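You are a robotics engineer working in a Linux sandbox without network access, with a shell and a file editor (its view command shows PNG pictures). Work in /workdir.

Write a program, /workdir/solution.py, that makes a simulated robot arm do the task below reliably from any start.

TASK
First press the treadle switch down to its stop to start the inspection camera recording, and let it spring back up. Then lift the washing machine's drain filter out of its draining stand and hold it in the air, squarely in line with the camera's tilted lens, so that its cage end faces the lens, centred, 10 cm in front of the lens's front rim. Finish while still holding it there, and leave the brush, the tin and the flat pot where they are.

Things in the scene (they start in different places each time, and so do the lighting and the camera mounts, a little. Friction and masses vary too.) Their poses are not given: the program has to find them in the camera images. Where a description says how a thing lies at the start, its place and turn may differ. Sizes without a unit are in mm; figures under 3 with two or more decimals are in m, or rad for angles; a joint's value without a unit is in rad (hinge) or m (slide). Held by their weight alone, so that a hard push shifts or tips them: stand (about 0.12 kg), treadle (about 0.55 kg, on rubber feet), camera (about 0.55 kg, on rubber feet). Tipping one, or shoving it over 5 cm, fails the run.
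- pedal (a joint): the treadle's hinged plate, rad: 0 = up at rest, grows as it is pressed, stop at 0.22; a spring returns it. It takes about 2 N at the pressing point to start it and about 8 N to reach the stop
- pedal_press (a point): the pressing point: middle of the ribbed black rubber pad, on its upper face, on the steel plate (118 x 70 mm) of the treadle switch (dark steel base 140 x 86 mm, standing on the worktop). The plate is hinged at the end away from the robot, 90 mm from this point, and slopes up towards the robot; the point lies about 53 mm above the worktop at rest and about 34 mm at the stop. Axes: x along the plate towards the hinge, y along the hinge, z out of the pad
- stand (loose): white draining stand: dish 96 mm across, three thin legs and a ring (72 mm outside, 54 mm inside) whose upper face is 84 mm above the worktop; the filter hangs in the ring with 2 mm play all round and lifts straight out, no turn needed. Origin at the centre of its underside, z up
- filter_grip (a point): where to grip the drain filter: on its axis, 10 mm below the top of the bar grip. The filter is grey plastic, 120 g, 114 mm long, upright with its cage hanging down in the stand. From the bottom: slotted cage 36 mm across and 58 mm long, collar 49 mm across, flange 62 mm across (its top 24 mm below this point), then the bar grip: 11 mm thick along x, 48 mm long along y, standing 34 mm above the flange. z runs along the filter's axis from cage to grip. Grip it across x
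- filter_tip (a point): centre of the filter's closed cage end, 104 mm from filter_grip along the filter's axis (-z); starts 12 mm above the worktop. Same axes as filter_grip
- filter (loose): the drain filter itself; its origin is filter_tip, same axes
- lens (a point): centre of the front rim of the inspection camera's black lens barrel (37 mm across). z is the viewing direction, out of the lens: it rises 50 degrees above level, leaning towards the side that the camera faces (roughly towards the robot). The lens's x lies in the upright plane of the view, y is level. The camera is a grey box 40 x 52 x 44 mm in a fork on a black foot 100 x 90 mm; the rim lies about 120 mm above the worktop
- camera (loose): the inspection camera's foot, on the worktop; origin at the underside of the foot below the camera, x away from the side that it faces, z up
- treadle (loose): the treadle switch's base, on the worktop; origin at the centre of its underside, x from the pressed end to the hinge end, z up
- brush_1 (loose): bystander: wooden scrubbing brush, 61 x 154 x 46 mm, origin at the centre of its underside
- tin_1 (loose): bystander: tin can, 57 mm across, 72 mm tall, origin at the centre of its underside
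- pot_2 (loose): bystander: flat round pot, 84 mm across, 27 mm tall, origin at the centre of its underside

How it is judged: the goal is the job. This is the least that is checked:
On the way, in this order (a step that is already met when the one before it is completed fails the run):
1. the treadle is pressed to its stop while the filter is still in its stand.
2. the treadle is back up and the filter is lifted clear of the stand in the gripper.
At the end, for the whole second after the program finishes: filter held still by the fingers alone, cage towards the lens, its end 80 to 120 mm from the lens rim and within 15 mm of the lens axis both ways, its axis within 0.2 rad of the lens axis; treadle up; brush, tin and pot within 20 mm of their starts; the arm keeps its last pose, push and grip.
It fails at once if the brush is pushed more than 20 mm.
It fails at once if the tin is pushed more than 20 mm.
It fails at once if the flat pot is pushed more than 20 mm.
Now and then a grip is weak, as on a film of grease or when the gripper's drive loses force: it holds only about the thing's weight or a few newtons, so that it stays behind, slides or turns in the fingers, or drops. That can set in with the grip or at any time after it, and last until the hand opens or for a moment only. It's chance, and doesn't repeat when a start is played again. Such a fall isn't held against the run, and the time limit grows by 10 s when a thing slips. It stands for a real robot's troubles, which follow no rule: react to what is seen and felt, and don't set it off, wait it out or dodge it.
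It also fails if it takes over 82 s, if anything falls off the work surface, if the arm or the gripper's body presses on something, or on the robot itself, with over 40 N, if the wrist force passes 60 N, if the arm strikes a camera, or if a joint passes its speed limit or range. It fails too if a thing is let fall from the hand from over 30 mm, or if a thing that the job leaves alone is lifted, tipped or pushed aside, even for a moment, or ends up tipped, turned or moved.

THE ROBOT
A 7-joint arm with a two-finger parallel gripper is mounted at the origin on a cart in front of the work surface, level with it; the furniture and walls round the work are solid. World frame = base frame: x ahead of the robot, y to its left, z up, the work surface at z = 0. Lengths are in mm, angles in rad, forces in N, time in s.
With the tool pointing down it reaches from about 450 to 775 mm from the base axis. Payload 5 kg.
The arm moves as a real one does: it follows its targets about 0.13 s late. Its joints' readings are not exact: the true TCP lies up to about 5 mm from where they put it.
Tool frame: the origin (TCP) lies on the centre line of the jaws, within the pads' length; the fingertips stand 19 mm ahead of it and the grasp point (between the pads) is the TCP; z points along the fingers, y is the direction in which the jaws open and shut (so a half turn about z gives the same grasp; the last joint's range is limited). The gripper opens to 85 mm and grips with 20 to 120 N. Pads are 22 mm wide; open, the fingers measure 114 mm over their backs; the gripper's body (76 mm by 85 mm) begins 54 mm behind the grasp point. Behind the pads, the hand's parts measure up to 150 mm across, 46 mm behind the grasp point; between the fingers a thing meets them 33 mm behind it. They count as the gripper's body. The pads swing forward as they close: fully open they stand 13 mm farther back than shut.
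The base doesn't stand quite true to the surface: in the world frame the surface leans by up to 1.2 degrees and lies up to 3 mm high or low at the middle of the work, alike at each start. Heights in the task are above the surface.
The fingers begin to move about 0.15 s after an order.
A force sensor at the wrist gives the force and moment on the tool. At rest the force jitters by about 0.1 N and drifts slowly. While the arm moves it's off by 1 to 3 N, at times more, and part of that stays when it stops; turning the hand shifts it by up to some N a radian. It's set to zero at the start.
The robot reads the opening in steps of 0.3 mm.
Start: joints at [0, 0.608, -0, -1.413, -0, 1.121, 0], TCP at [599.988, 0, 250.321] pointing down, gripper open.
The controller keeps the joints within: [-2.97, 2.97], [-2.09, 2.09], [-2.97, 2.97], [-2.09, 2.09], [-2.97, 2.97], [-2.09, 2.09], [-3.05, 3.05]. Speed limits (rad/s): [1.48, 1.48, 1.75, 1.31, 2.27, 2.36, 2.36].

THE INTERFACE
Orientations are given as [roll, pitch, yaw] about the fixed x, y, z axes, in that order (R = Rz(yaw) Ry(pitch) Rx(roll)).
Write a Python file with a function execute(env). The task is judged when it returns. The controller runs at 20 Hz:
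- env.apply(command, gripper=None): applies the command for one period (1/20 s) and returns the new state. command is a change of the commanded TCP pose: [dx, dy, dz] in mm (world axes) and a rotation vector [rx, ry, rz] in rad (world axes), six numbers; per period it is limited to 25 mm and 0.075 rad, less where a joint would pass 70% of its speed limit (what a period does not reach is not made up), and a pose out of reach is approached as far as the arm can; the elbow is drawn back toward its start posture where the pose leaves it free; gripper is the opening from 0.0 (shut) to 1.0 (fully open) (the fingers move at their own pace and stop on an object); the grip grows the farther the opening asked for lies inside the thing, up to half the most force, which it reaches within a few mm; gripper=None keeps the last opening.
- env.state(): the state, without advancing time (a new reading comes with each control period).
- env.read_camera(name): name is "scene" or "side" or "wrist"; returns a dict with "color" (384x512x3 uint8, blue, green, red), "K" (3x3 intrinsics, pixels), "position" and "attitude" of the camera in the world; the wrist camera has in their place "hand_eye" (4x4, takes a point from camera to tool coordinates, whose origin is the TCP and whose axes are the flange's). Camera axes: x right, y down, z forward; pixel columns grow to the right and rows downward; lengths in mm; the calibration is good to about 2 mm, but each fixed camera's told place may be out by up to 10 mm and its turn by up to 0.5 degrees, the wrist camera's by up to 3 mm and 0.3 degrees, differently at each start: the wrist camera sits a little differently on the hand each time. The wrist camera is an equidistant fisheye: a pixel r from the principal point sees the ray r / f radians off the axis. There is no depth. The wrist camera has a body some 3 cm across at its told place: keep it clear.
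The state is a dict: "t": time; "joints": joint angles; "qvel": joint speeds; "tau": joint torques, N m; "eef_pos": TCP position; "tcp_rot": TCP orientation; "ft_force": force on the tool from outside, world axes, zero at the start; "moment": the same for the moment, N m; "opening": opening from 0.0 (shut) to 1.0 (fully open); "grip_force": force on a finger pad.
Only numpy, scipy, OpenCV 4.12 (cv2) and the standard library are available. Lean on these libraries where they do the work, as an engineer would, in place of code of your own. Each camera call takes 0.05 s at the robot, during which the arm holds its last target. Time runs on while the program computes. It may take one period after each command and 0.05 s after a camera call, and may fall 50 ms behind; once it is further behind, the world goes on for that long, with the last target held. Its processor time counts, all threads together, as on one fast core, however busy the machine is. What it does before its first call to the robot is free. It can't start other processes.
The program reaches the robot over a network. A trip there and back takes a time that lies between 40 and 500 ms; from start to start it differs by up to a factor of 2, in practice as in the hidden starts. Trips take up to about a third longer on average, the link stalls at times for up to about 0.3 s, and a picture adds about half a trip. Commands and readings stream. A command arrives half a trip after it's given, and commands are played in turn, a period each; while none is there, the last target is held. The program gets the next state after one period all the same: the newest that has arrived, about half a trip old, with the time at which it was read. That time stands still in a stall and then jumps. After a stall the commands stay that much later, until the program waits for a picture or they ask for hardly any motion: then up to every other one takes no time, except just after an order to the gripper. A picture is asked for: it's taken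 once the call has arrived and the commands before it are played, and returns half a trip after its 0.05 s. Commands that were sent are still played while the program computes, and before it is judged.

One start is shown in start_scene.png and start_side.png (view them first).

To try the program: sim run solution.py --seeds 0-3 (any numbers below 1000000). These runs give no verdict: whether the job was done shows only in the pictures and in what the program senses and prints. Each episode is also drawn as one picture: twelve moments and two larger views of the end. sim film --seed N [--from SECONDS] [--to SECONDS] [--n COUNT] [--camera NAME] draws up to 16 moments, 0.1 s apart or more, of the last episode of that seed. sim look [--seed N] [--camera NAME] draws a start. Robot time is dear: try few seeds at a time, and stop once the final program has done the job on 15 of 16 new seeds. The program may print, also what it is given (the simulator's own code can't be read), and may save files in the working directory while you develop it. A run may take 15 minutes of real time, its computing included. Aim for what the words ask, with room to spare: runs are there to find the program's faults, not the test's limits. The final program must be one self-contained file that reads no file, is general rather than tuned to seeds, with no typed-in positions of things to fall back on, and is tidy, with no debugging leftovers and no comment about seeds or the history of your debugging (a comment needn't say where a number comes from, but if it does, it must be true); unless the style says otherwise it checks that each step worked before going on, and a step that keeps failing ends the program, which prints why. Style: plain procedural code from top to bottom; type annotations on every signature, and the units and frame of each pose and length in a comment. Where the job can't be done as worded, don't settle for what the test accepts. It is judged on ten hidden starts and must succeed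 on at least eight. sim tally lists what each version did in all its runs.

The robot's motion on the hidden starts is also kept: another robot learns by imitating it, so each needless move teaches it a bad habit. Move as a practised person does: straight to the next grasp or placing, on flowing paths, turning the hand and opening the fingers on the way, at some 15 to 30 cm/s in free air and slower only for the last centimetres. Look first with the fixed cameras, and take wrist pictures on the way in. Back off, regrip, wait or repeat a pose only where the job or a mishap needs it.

View /workdir/start_scene.png

View /workdir/start_side.png

```bash
cd /workdir; ls -la; sim --help; which python python3; python3 --version; nproc; python3 -c "import cv2,scipy,numpy;print(cv2.__version__,scipy.__version__,numpy.__version__)"; pip list 2>/dev/null
```

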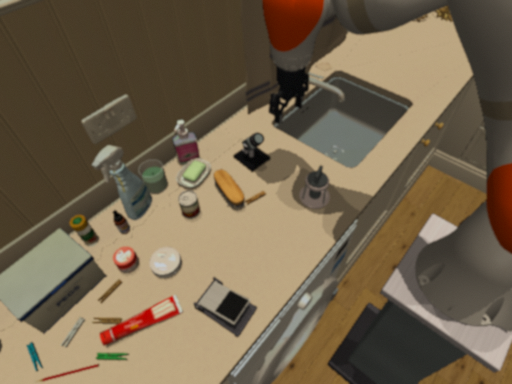

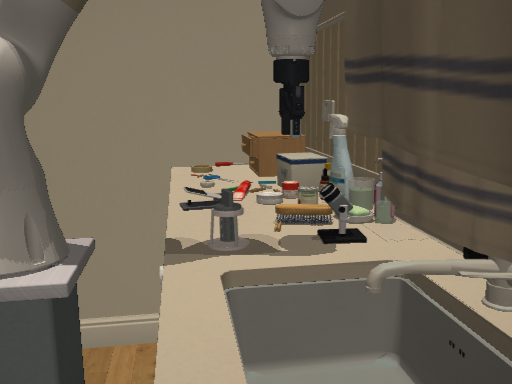

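```text
total 484
drwxr-xr-x  3 agent agent   4096 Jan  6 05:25 .
drwxr-xr-x 23 root  root    4096 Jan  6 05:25 ..
drwxr-xr-x  2 agent agent   4096 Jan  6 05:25 pics
-rw-r--r--  1 agent agent 265729 Jan  1  1970 start_scene.png
-rw-r--r--  1 agent agent 214097 Jan  1  1970 start_side.png
usage: sim [-h] {run,look,film,tally} ...

positional arguments:
  {run,look,film,tally}

options:
  -h, --help            show this help message and exit
/bin/python
/bin/python3
Python 3.13.15
4
4.12.0 1.16.1 2.3.5
```

```bash
cd /workdir; for c in run look film tally; do sim $c --help; done; sim look --seed 1; sim look --seed 1 --camera wrist; ls -la pics
```

```text
usage: sim run [-h] [--seeds SEEDS] [--film] program

positional arguments:
  program

options:
  -h, --help     show this help message and exit
  --seeds SEEDS
  --film
usage: sim look [-h] [--seed SEED] [--camera CAMERA]

options:
  -h, --help       show this help message and exit
  --seed SEED
  --camera CAMERA
usage: sim film [-h] [--seed SEED] [--from START] [--to STOP] [--n N]
                [--camera CAMERA]

options:
  -h, --help       show this help message and exit
  --seed SEED
  --from START
  --to STOP
  --n N
  --camera CAMERA
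usage: sim tally [-h] [program]

positional arguments:
  program

options:
  -h, --help  show this help message and exit
picture: /workdir/pics/look_1.png
picture: /workdir/pics/look_2.png
total 524
drwxr-xr-x 2 agent agent   4096 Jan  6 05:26 .
drwxr-xr-x 3 agent agent   4096 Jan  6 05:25 ..
-rw-r--r-- 1 agent agent 263788 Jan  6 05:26 look_1.png
-rw-r--r-- 1 agent agent 262077 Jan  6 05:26 look_2.png
```

View /workdir/pics/look_1.png

View /workdir/pics/look_2.png

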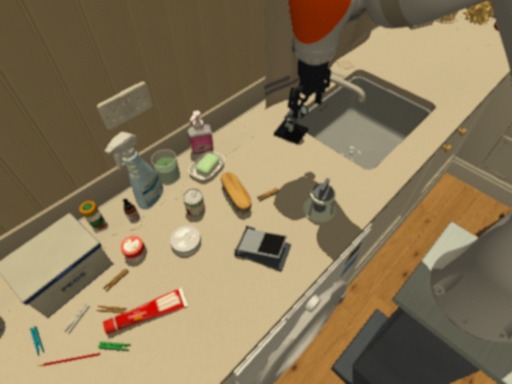

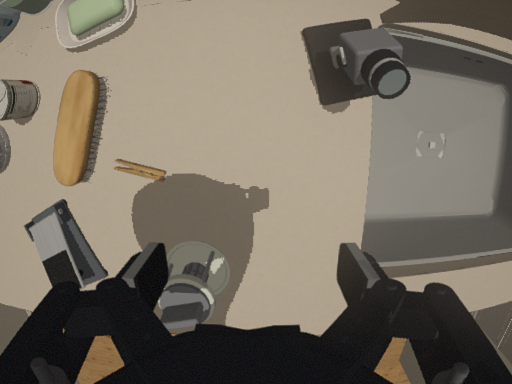

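```bash
cd /workdir; mkdir -p data dev; cat > dev/grab.py <<'E'
import pickle, os, time, numpy as np
def execute(env):
    s=env.state()
    d={'state':s}
    for n in ('scene','side','wrist'):
        d[n]=env.read_camera(n)
        print(n, env.state()['t'], {k:(np.round(v,3).tolist() if k!='color' else v.shape) for k,v in d[n].items()})
    print(s)
    i=len([f for f in os.listdir('/workdir/data') if f.startswith('start')])
    pickle.dump(d,open(f'/workdir/data/start_{time.time():.3f}.pkl','wb'))
    print(os.getcwd(), [a for a in dir(env) if not a.startswith('__')])
E
time sim run dev/grab.py --seeds 0-1; ls data pics
```

```text
seed 0: ran (2.19 s)
  peaks (forces smoothed over 0.04 s; joint_speed as a share of its limit): {'wrist_N': 0.02, 'joint_speed': 0.0}
  printed:
    scene 0.2 {'color': (384, 512, 3), 'K': [[349.789, 0.0, 257.942], [0.0, 349.789, 186.98], [0.0, 0.0, 1.0]], 'position': [139.673, 612.861, 863.066], 'attitude': [-2.477, 0.026, -2.429]}
    side 0.5083 {'color': (384, 512, 3), 'K': [[516.546, 0.0, 262.698], [0.0, 516.546, 192.447], [0.0, 0.0, 1.0]], 'position': [333.824, -1094.157, 321.081], 'attitude': [-1.741, 0.02, -0.184]}
    wrist 0.8167 {'color': (384, 512, 3), 'K': [[299.363, 0.0, 258.704], [0.0, 299.363, 194.45], [0.0, 0.0, 1.0]], 'hand_eye': [[0.0, -0.963, -0.271, 68.676], [1.0, 0.0, -0.0, 1.665], [0.0, -0.271, 0.963, -124.215], [0.0, 0.0, 0.0, 1.0]]}
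    {'t': 0.0, 'joints': array([-5.29886119e-06,  6.07797212e-01,  1.01630263e-05, -1.41319768e+00,
            1.32649161e-08,  1.12058701e+00,  1.00832966e-05]), 'qvel': array([-3.82245453e-03, -1.43563282e-03, -3.38125849e-03, -8.37334284e-05,
            1.80976118e-03,  5.79990546e-03,  4.98388294e-04]), 'tau': array([-2.95043902e-01, -5.85167219e+01, -6.84392611e-01,  2.37224741e+01,
           -6.53037996e-01,  3.31559133e-02,  6.14589882e-03]), 'eef_pos': array([5.99992738e+02, 2.46628465e-03, 2.50323605e+02]), 'tcp_rot': array([-3.14158684e+00, -1.07563919e-05, -7.04508364e-06]), 'ft_force': array([0., 0., 0.]), 'moment': array([-0.00263328, -0.0017033 , -0.00396087]), 'grip_force': 0.0, 'opening': 1.001592505854801}
    /workdir ['IKError', 'apply', 'read_camera', 'state']
seed 1: ran (2.64 s)
  peaks (forces smoothed over 0.04 s; joint_speed as a share of its limit): {'wrist_N': 0.02, 'joint_speed': 0.0}
  printed:
    scene 0.325 {'color': (384, 512, 3), 'K': [[349.789, 0.0, 257.942], [0.0, 349.789, 186.98], [0.0, 0.0, 1.0]], 'position': [157.582, 632.419, 862.127], 'attitude': [-2.471, 0.015, -2.364]}
    side 0.7333 {'color': (384, 512, 3), 'K': [[516.546, 0.0, 262.698], [0.0, 516.546, 192.447], [0.0, 0.0, 1.0]], 'position': [351.351, -1089.698, 344.91], 'attitude': [-1.777, 0.006, -0.173]}
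    wrist 1.1583 {'color': (384, 512, 3), 'K': [[299.363, 0.0, 258.704], [0.0, 299.363, 194.45], [0.0, 0.0, 1.0]], 'hand_eye': [[0.0, -0.963, -0.271, 68.676], [1.0, 0.0, -0.0, 1.667], [0.0, -0.271, 0.963, -124.215], [0.0, 0.0, 0.0, 1.0]]}
    {'t': 0.0, 'joints': array([ 1.13326564e-06,  6.07803106e-01,  1.19285388e-06, -1.41320408e+00,
            1.83026170e-06,  1.12060402e+00, -2.63027176e-06]), 'qvel': array([-3.25777481e-03, -1.54849064e-06,  3.98608529e-03,  3.25688415e-03,
            2.29448607e-03,  2.86877682e-03,  1.60469881e-03]), 'tau': array([-2.94151353e-01, -5.85100805e+01, -6.81199842e-01,  2.37303799e+01,
           -6.47121911e-01,  3.57066806e-02,  6.04191217e-03]), 'eef_pos': array([5.99984412e+02, 1.80424461e-03, 2.50317762e+02]), 'tcp_rot': array([-3.14159032e+00,  1.85541154e-05,  3.94635157e-06]), 'ft_force': array([0., 0., 0.]), 'moment': array([ 0.00390862, -0.00894275,  0.0026458 ]), 'grip_force': 0.0, 'opening': 1.001592505854801}
    /workdir ['IKError', 'apply', 'read_camera', 'state']
2 run
data:
start_1799213210.265.pkl
start_1799213210.526.pkl

pics:
look_1.png
look_2.png

real	0m3.906s
user	0m0.023s
sys	0m0.008s
```

```bash
cd /workdir; rm data/*; cat > dev/grab.py <<'E'
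import pickle, os, time, numpy as np
def execute(env):
    s=env.state()
    d={'state':s}
    for n in ('scene','side','wrist'):
        d[n]=env.read_camera(n)
    key=f"{d['scene']['position'][0]:.3f}"
    pickle.dump(d,open(f'/workdir/data/start_{key}.pkl','wb'))
    print('KEY',key, env.state()['t'])
E
sim run dev/grab.py --seeds 0-15 > dev/grab.log; python - <<'E'
import re,os
t=open('dev/grab.log').read()
for s,k,tt in re.findall(r'seed (\d+):.*?KEY (\S+) (\S+)',t,re.S):
    os.rename(f'data/start_{k}.pkl',f'data/s{s}.pkl'); print(s,tt)
import pickle,cv2,numpy as np
D=[pickle.load(open(f'data/s{i}.pkl','rb')) for i in range(16)]
for n in ('scene','side','wrist'):
    cv2.imwrite(f'pics/m_{n}.png',np.vstack([np.hstack([D[r*4+c][n]['color'] for c in range(4)]) for r in range(4)]))
E
```

View /workdir/pics/m_scene.png

View /workdir/pics/m_side.png

View /workdir/pics/m_wrist.png

```text
0 0.8167
1 1.1583
2 1.0417
3 1.125
4 1.125
5 1.075
6 1.5
7 1.225
8 1.1583
9 0.8667
10 1.325
11 0.85
12 0.8667
13 0.875
14 0.85
15 1.325
```

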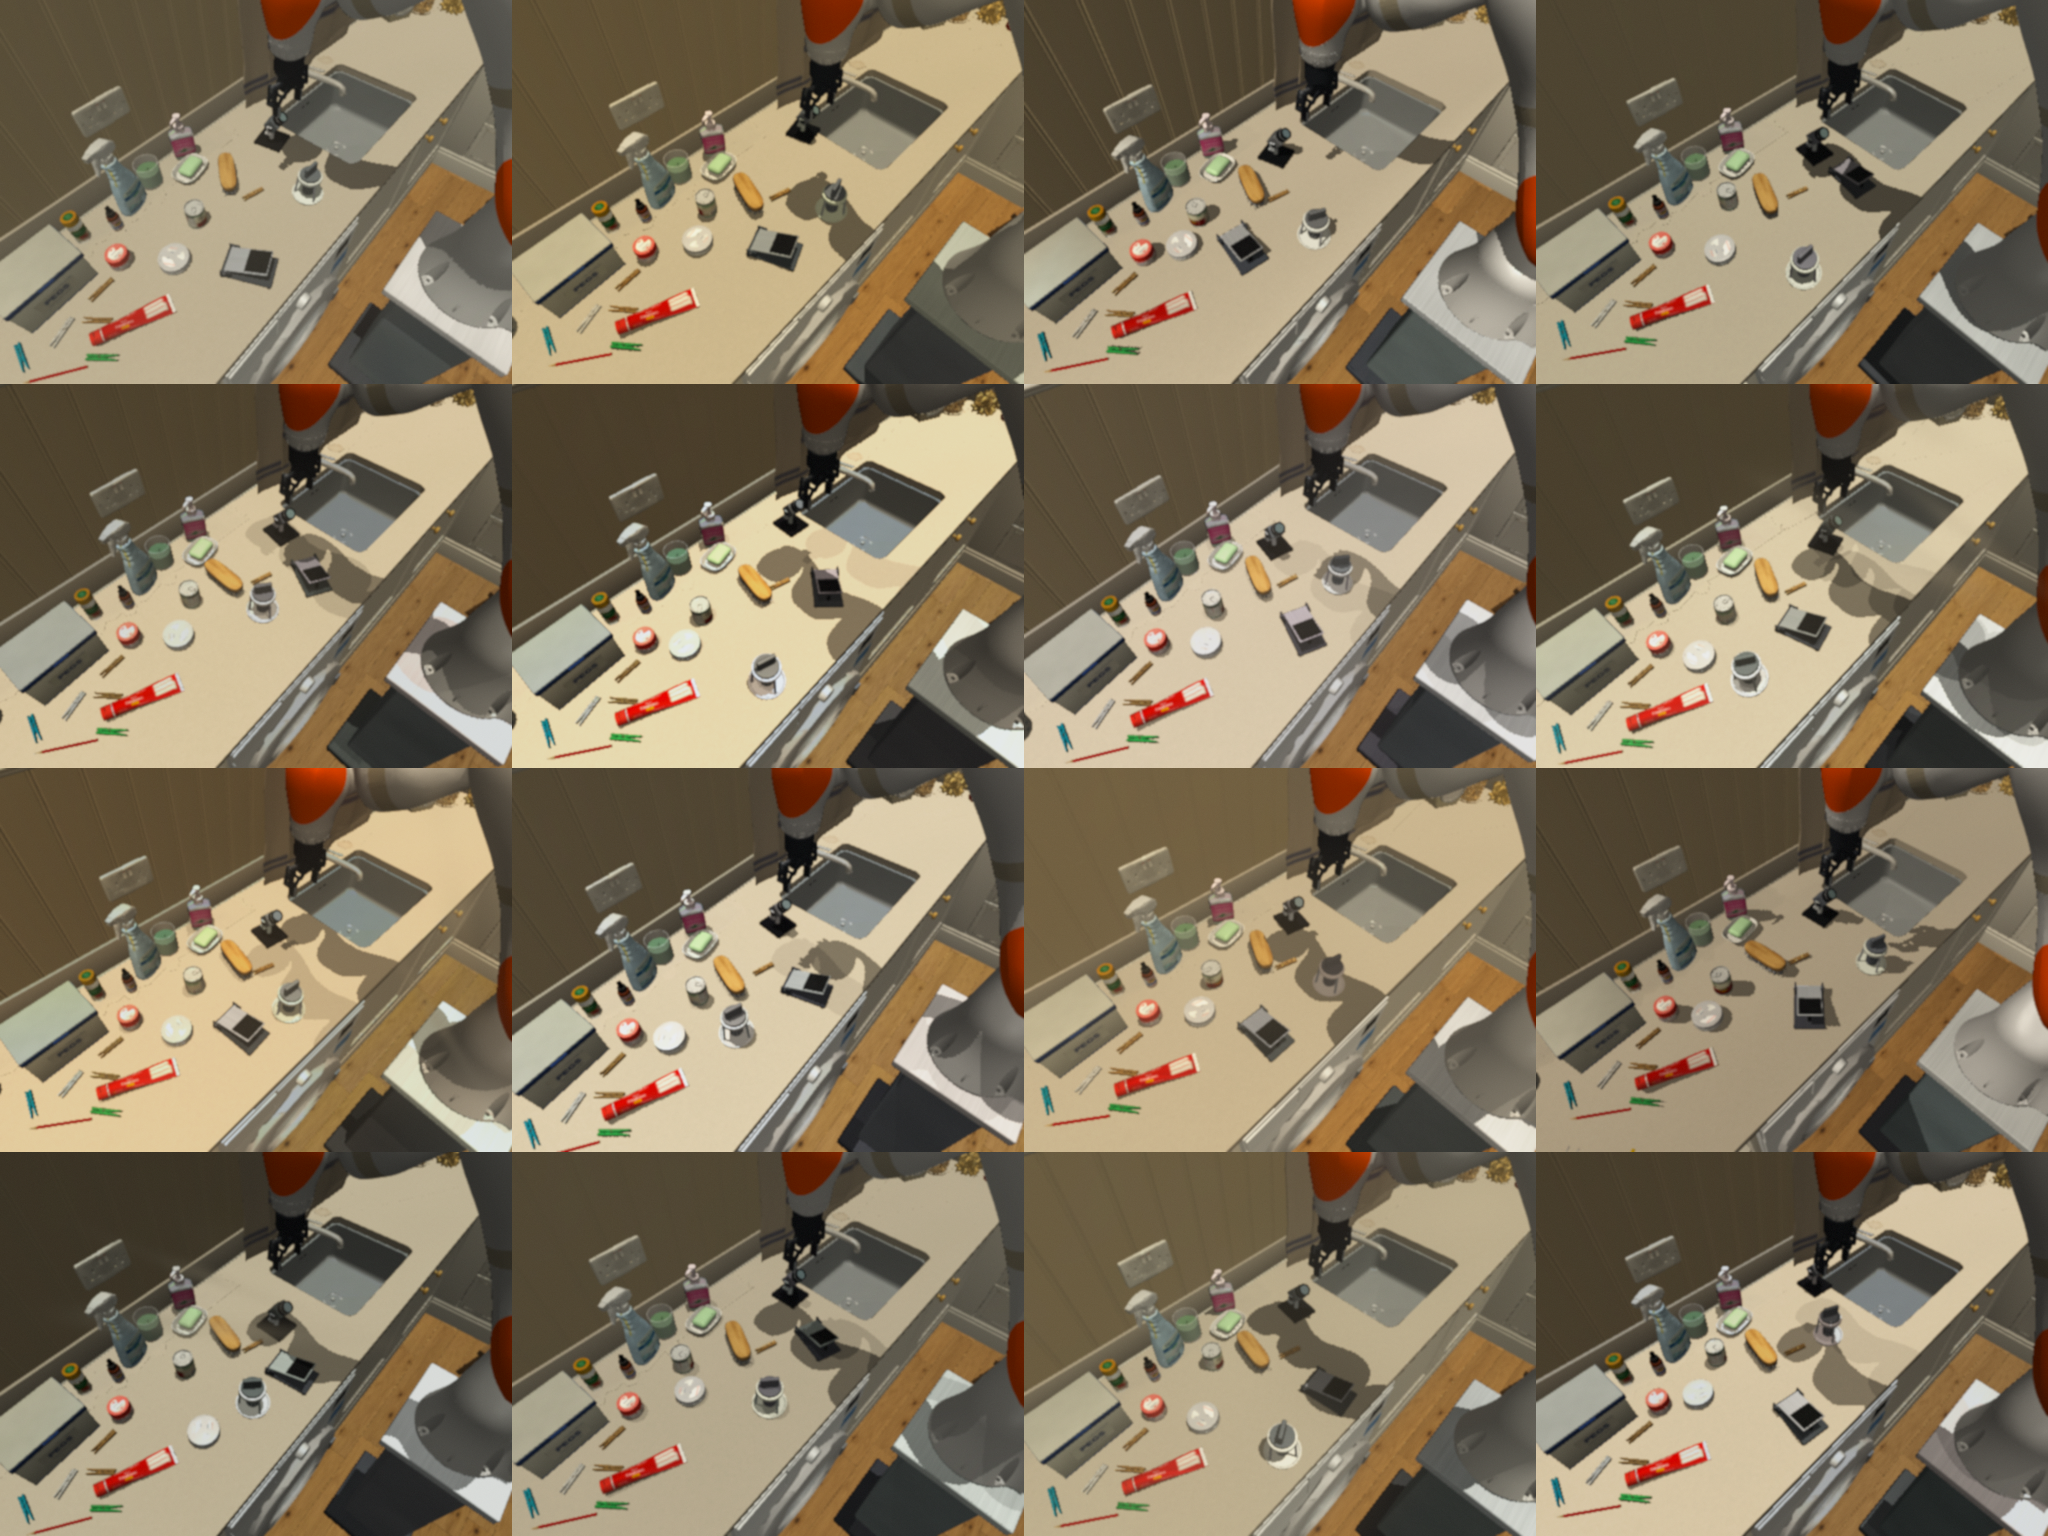

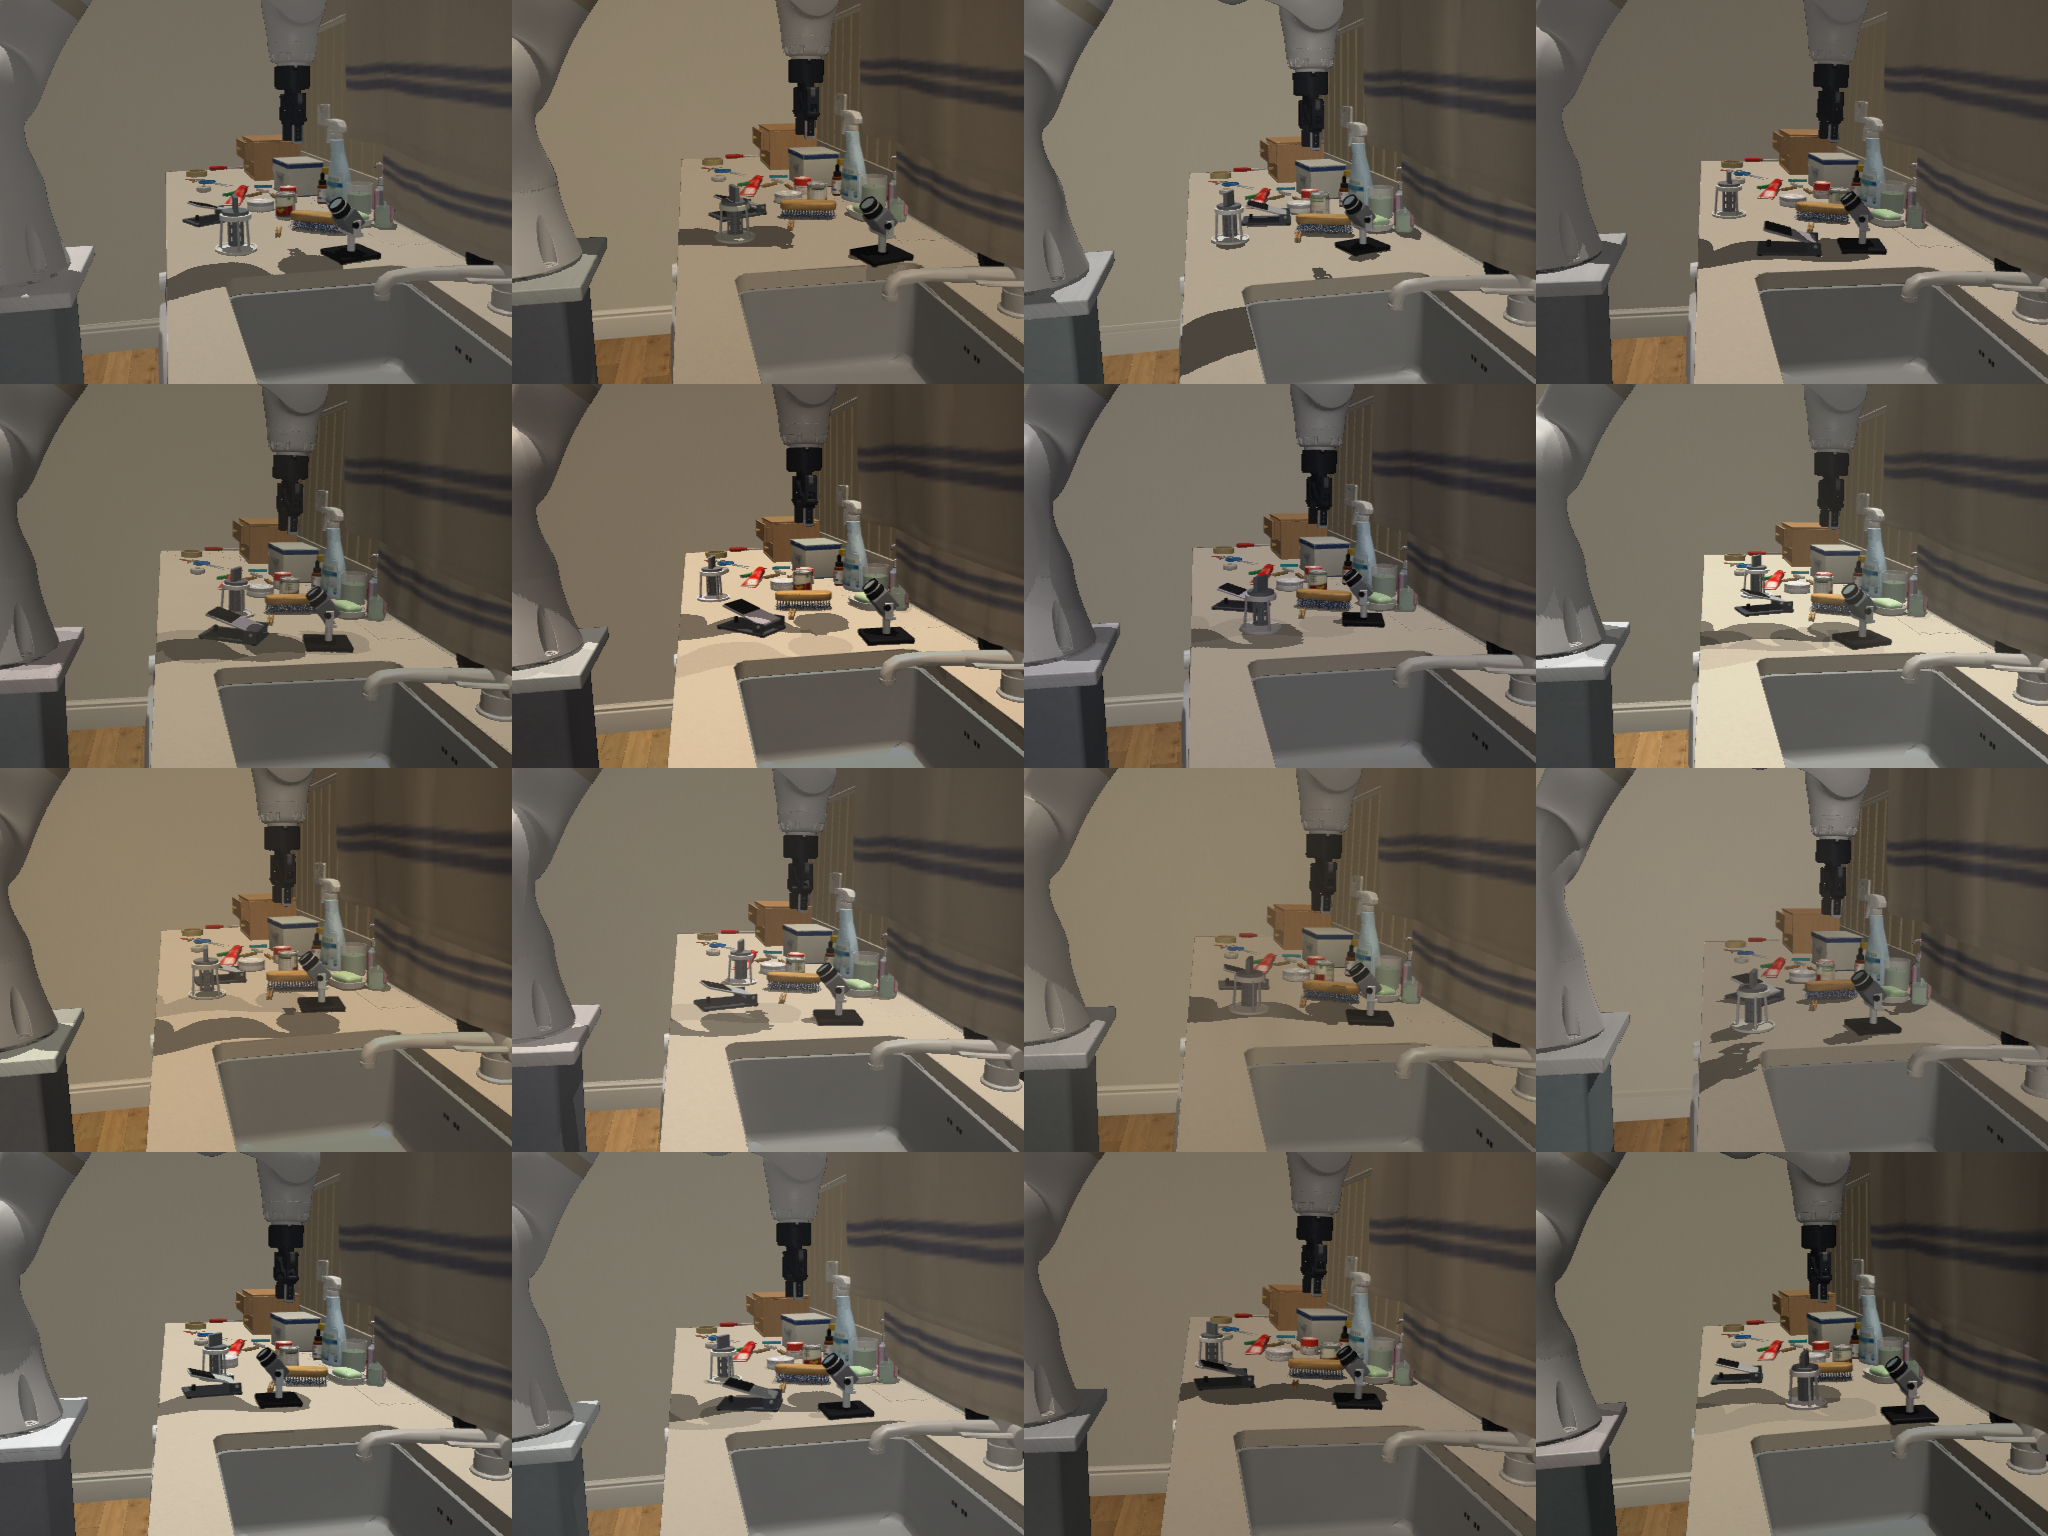

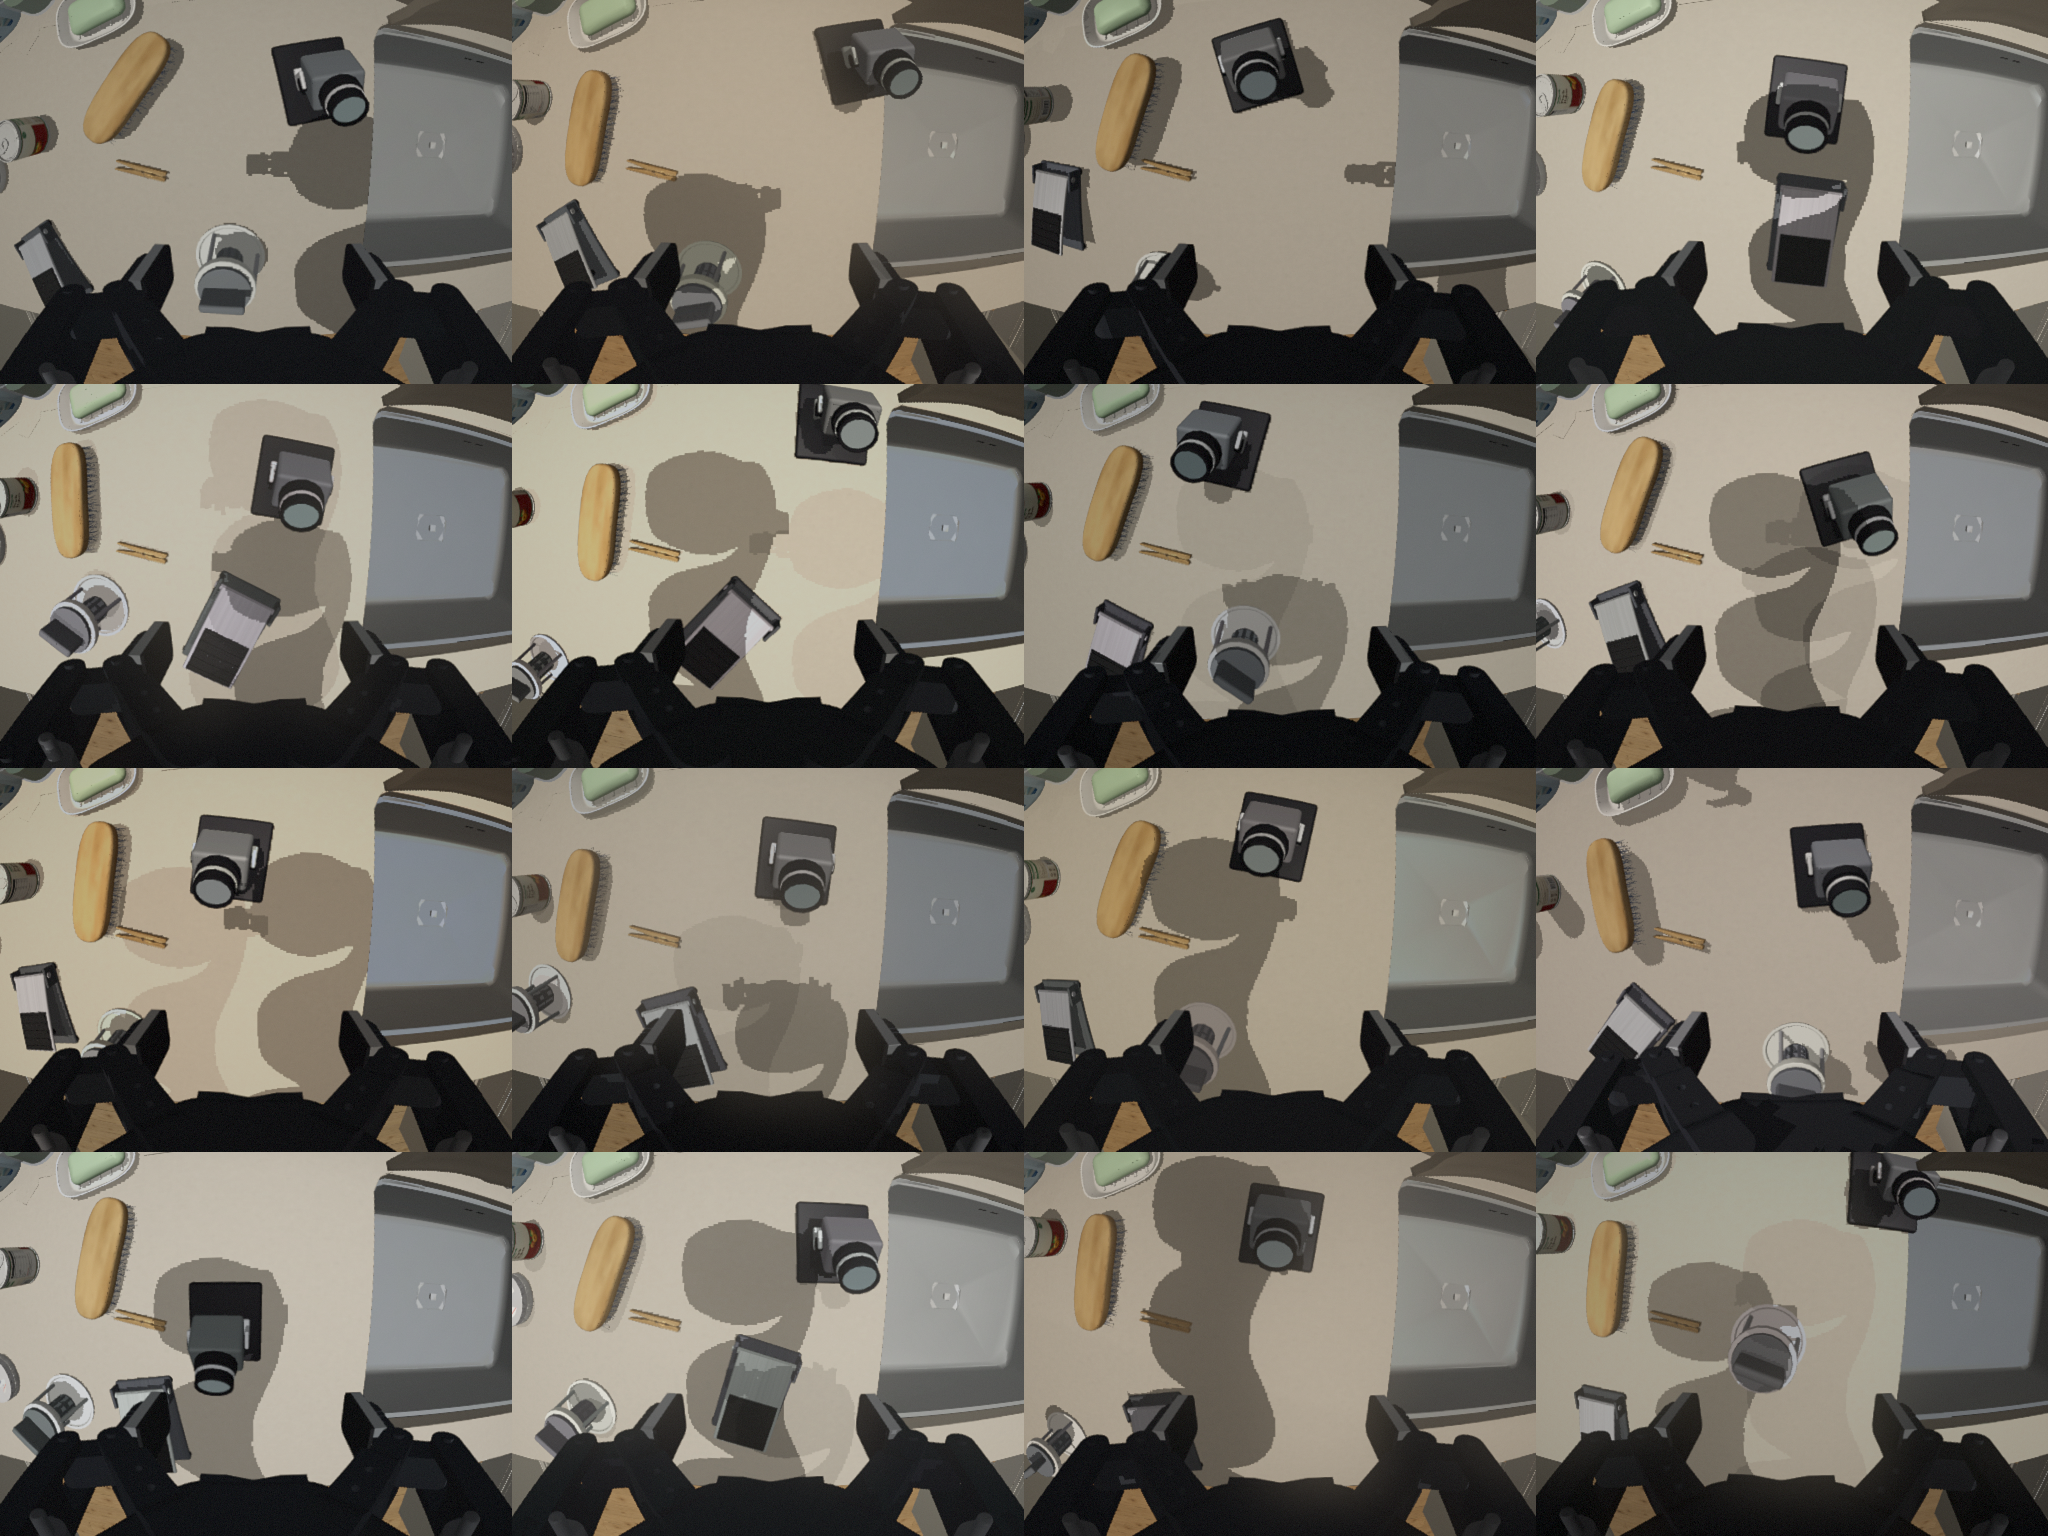

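```bash
cd /workdir; cat > dev/z.py <<'E'
import pickle,cv2,numpy as np
D=[pickle.load(open(f'data/s{i}.pkl','rb')) for i in range(16)]
def crop(s,n,x,y,r,g=0.7):
    im=cv2.copyMakeBorder(D[s][n]['color'],100,100,100,100,0)[y+100-r:y+100+r,x+100-r:x+100+r]
    im=(255*(im/255.)**g).astype(np.uint8)
    return cv2.resize(im,(480,480),interpolation=cv2.INTER_CUBIC)
rows=[[crop(0,'wrist',320,80,60),crop(12,'wrist',222,188,64),crop(6,'wrist',196,62,60),crop(5,'side',372,228,42)],
[crop(3,'wrist',272,230,66),crop(4,'wrist',230,246,66),crop(2,'wrist',40,205,56),crop(5,'side',240,230,40)],
[crop(0,'wrist',228,270,56),crop(4,'wrist',85,232,56),crop(15,'wrist',232,196,56),crop(0,'side',236,226,36)],
[crop(0,'scene',310,185,32),crop(10,'scene',304,208,32),crop(14,'scene',304,238,36),crop(14,'scene',272,150,32)]]
cv2.imwrite('pics/z.png',np.vstack([np.hstack(r) for r in rows]))
E
python dev/z.py
```

View /workdir/pics/z.png

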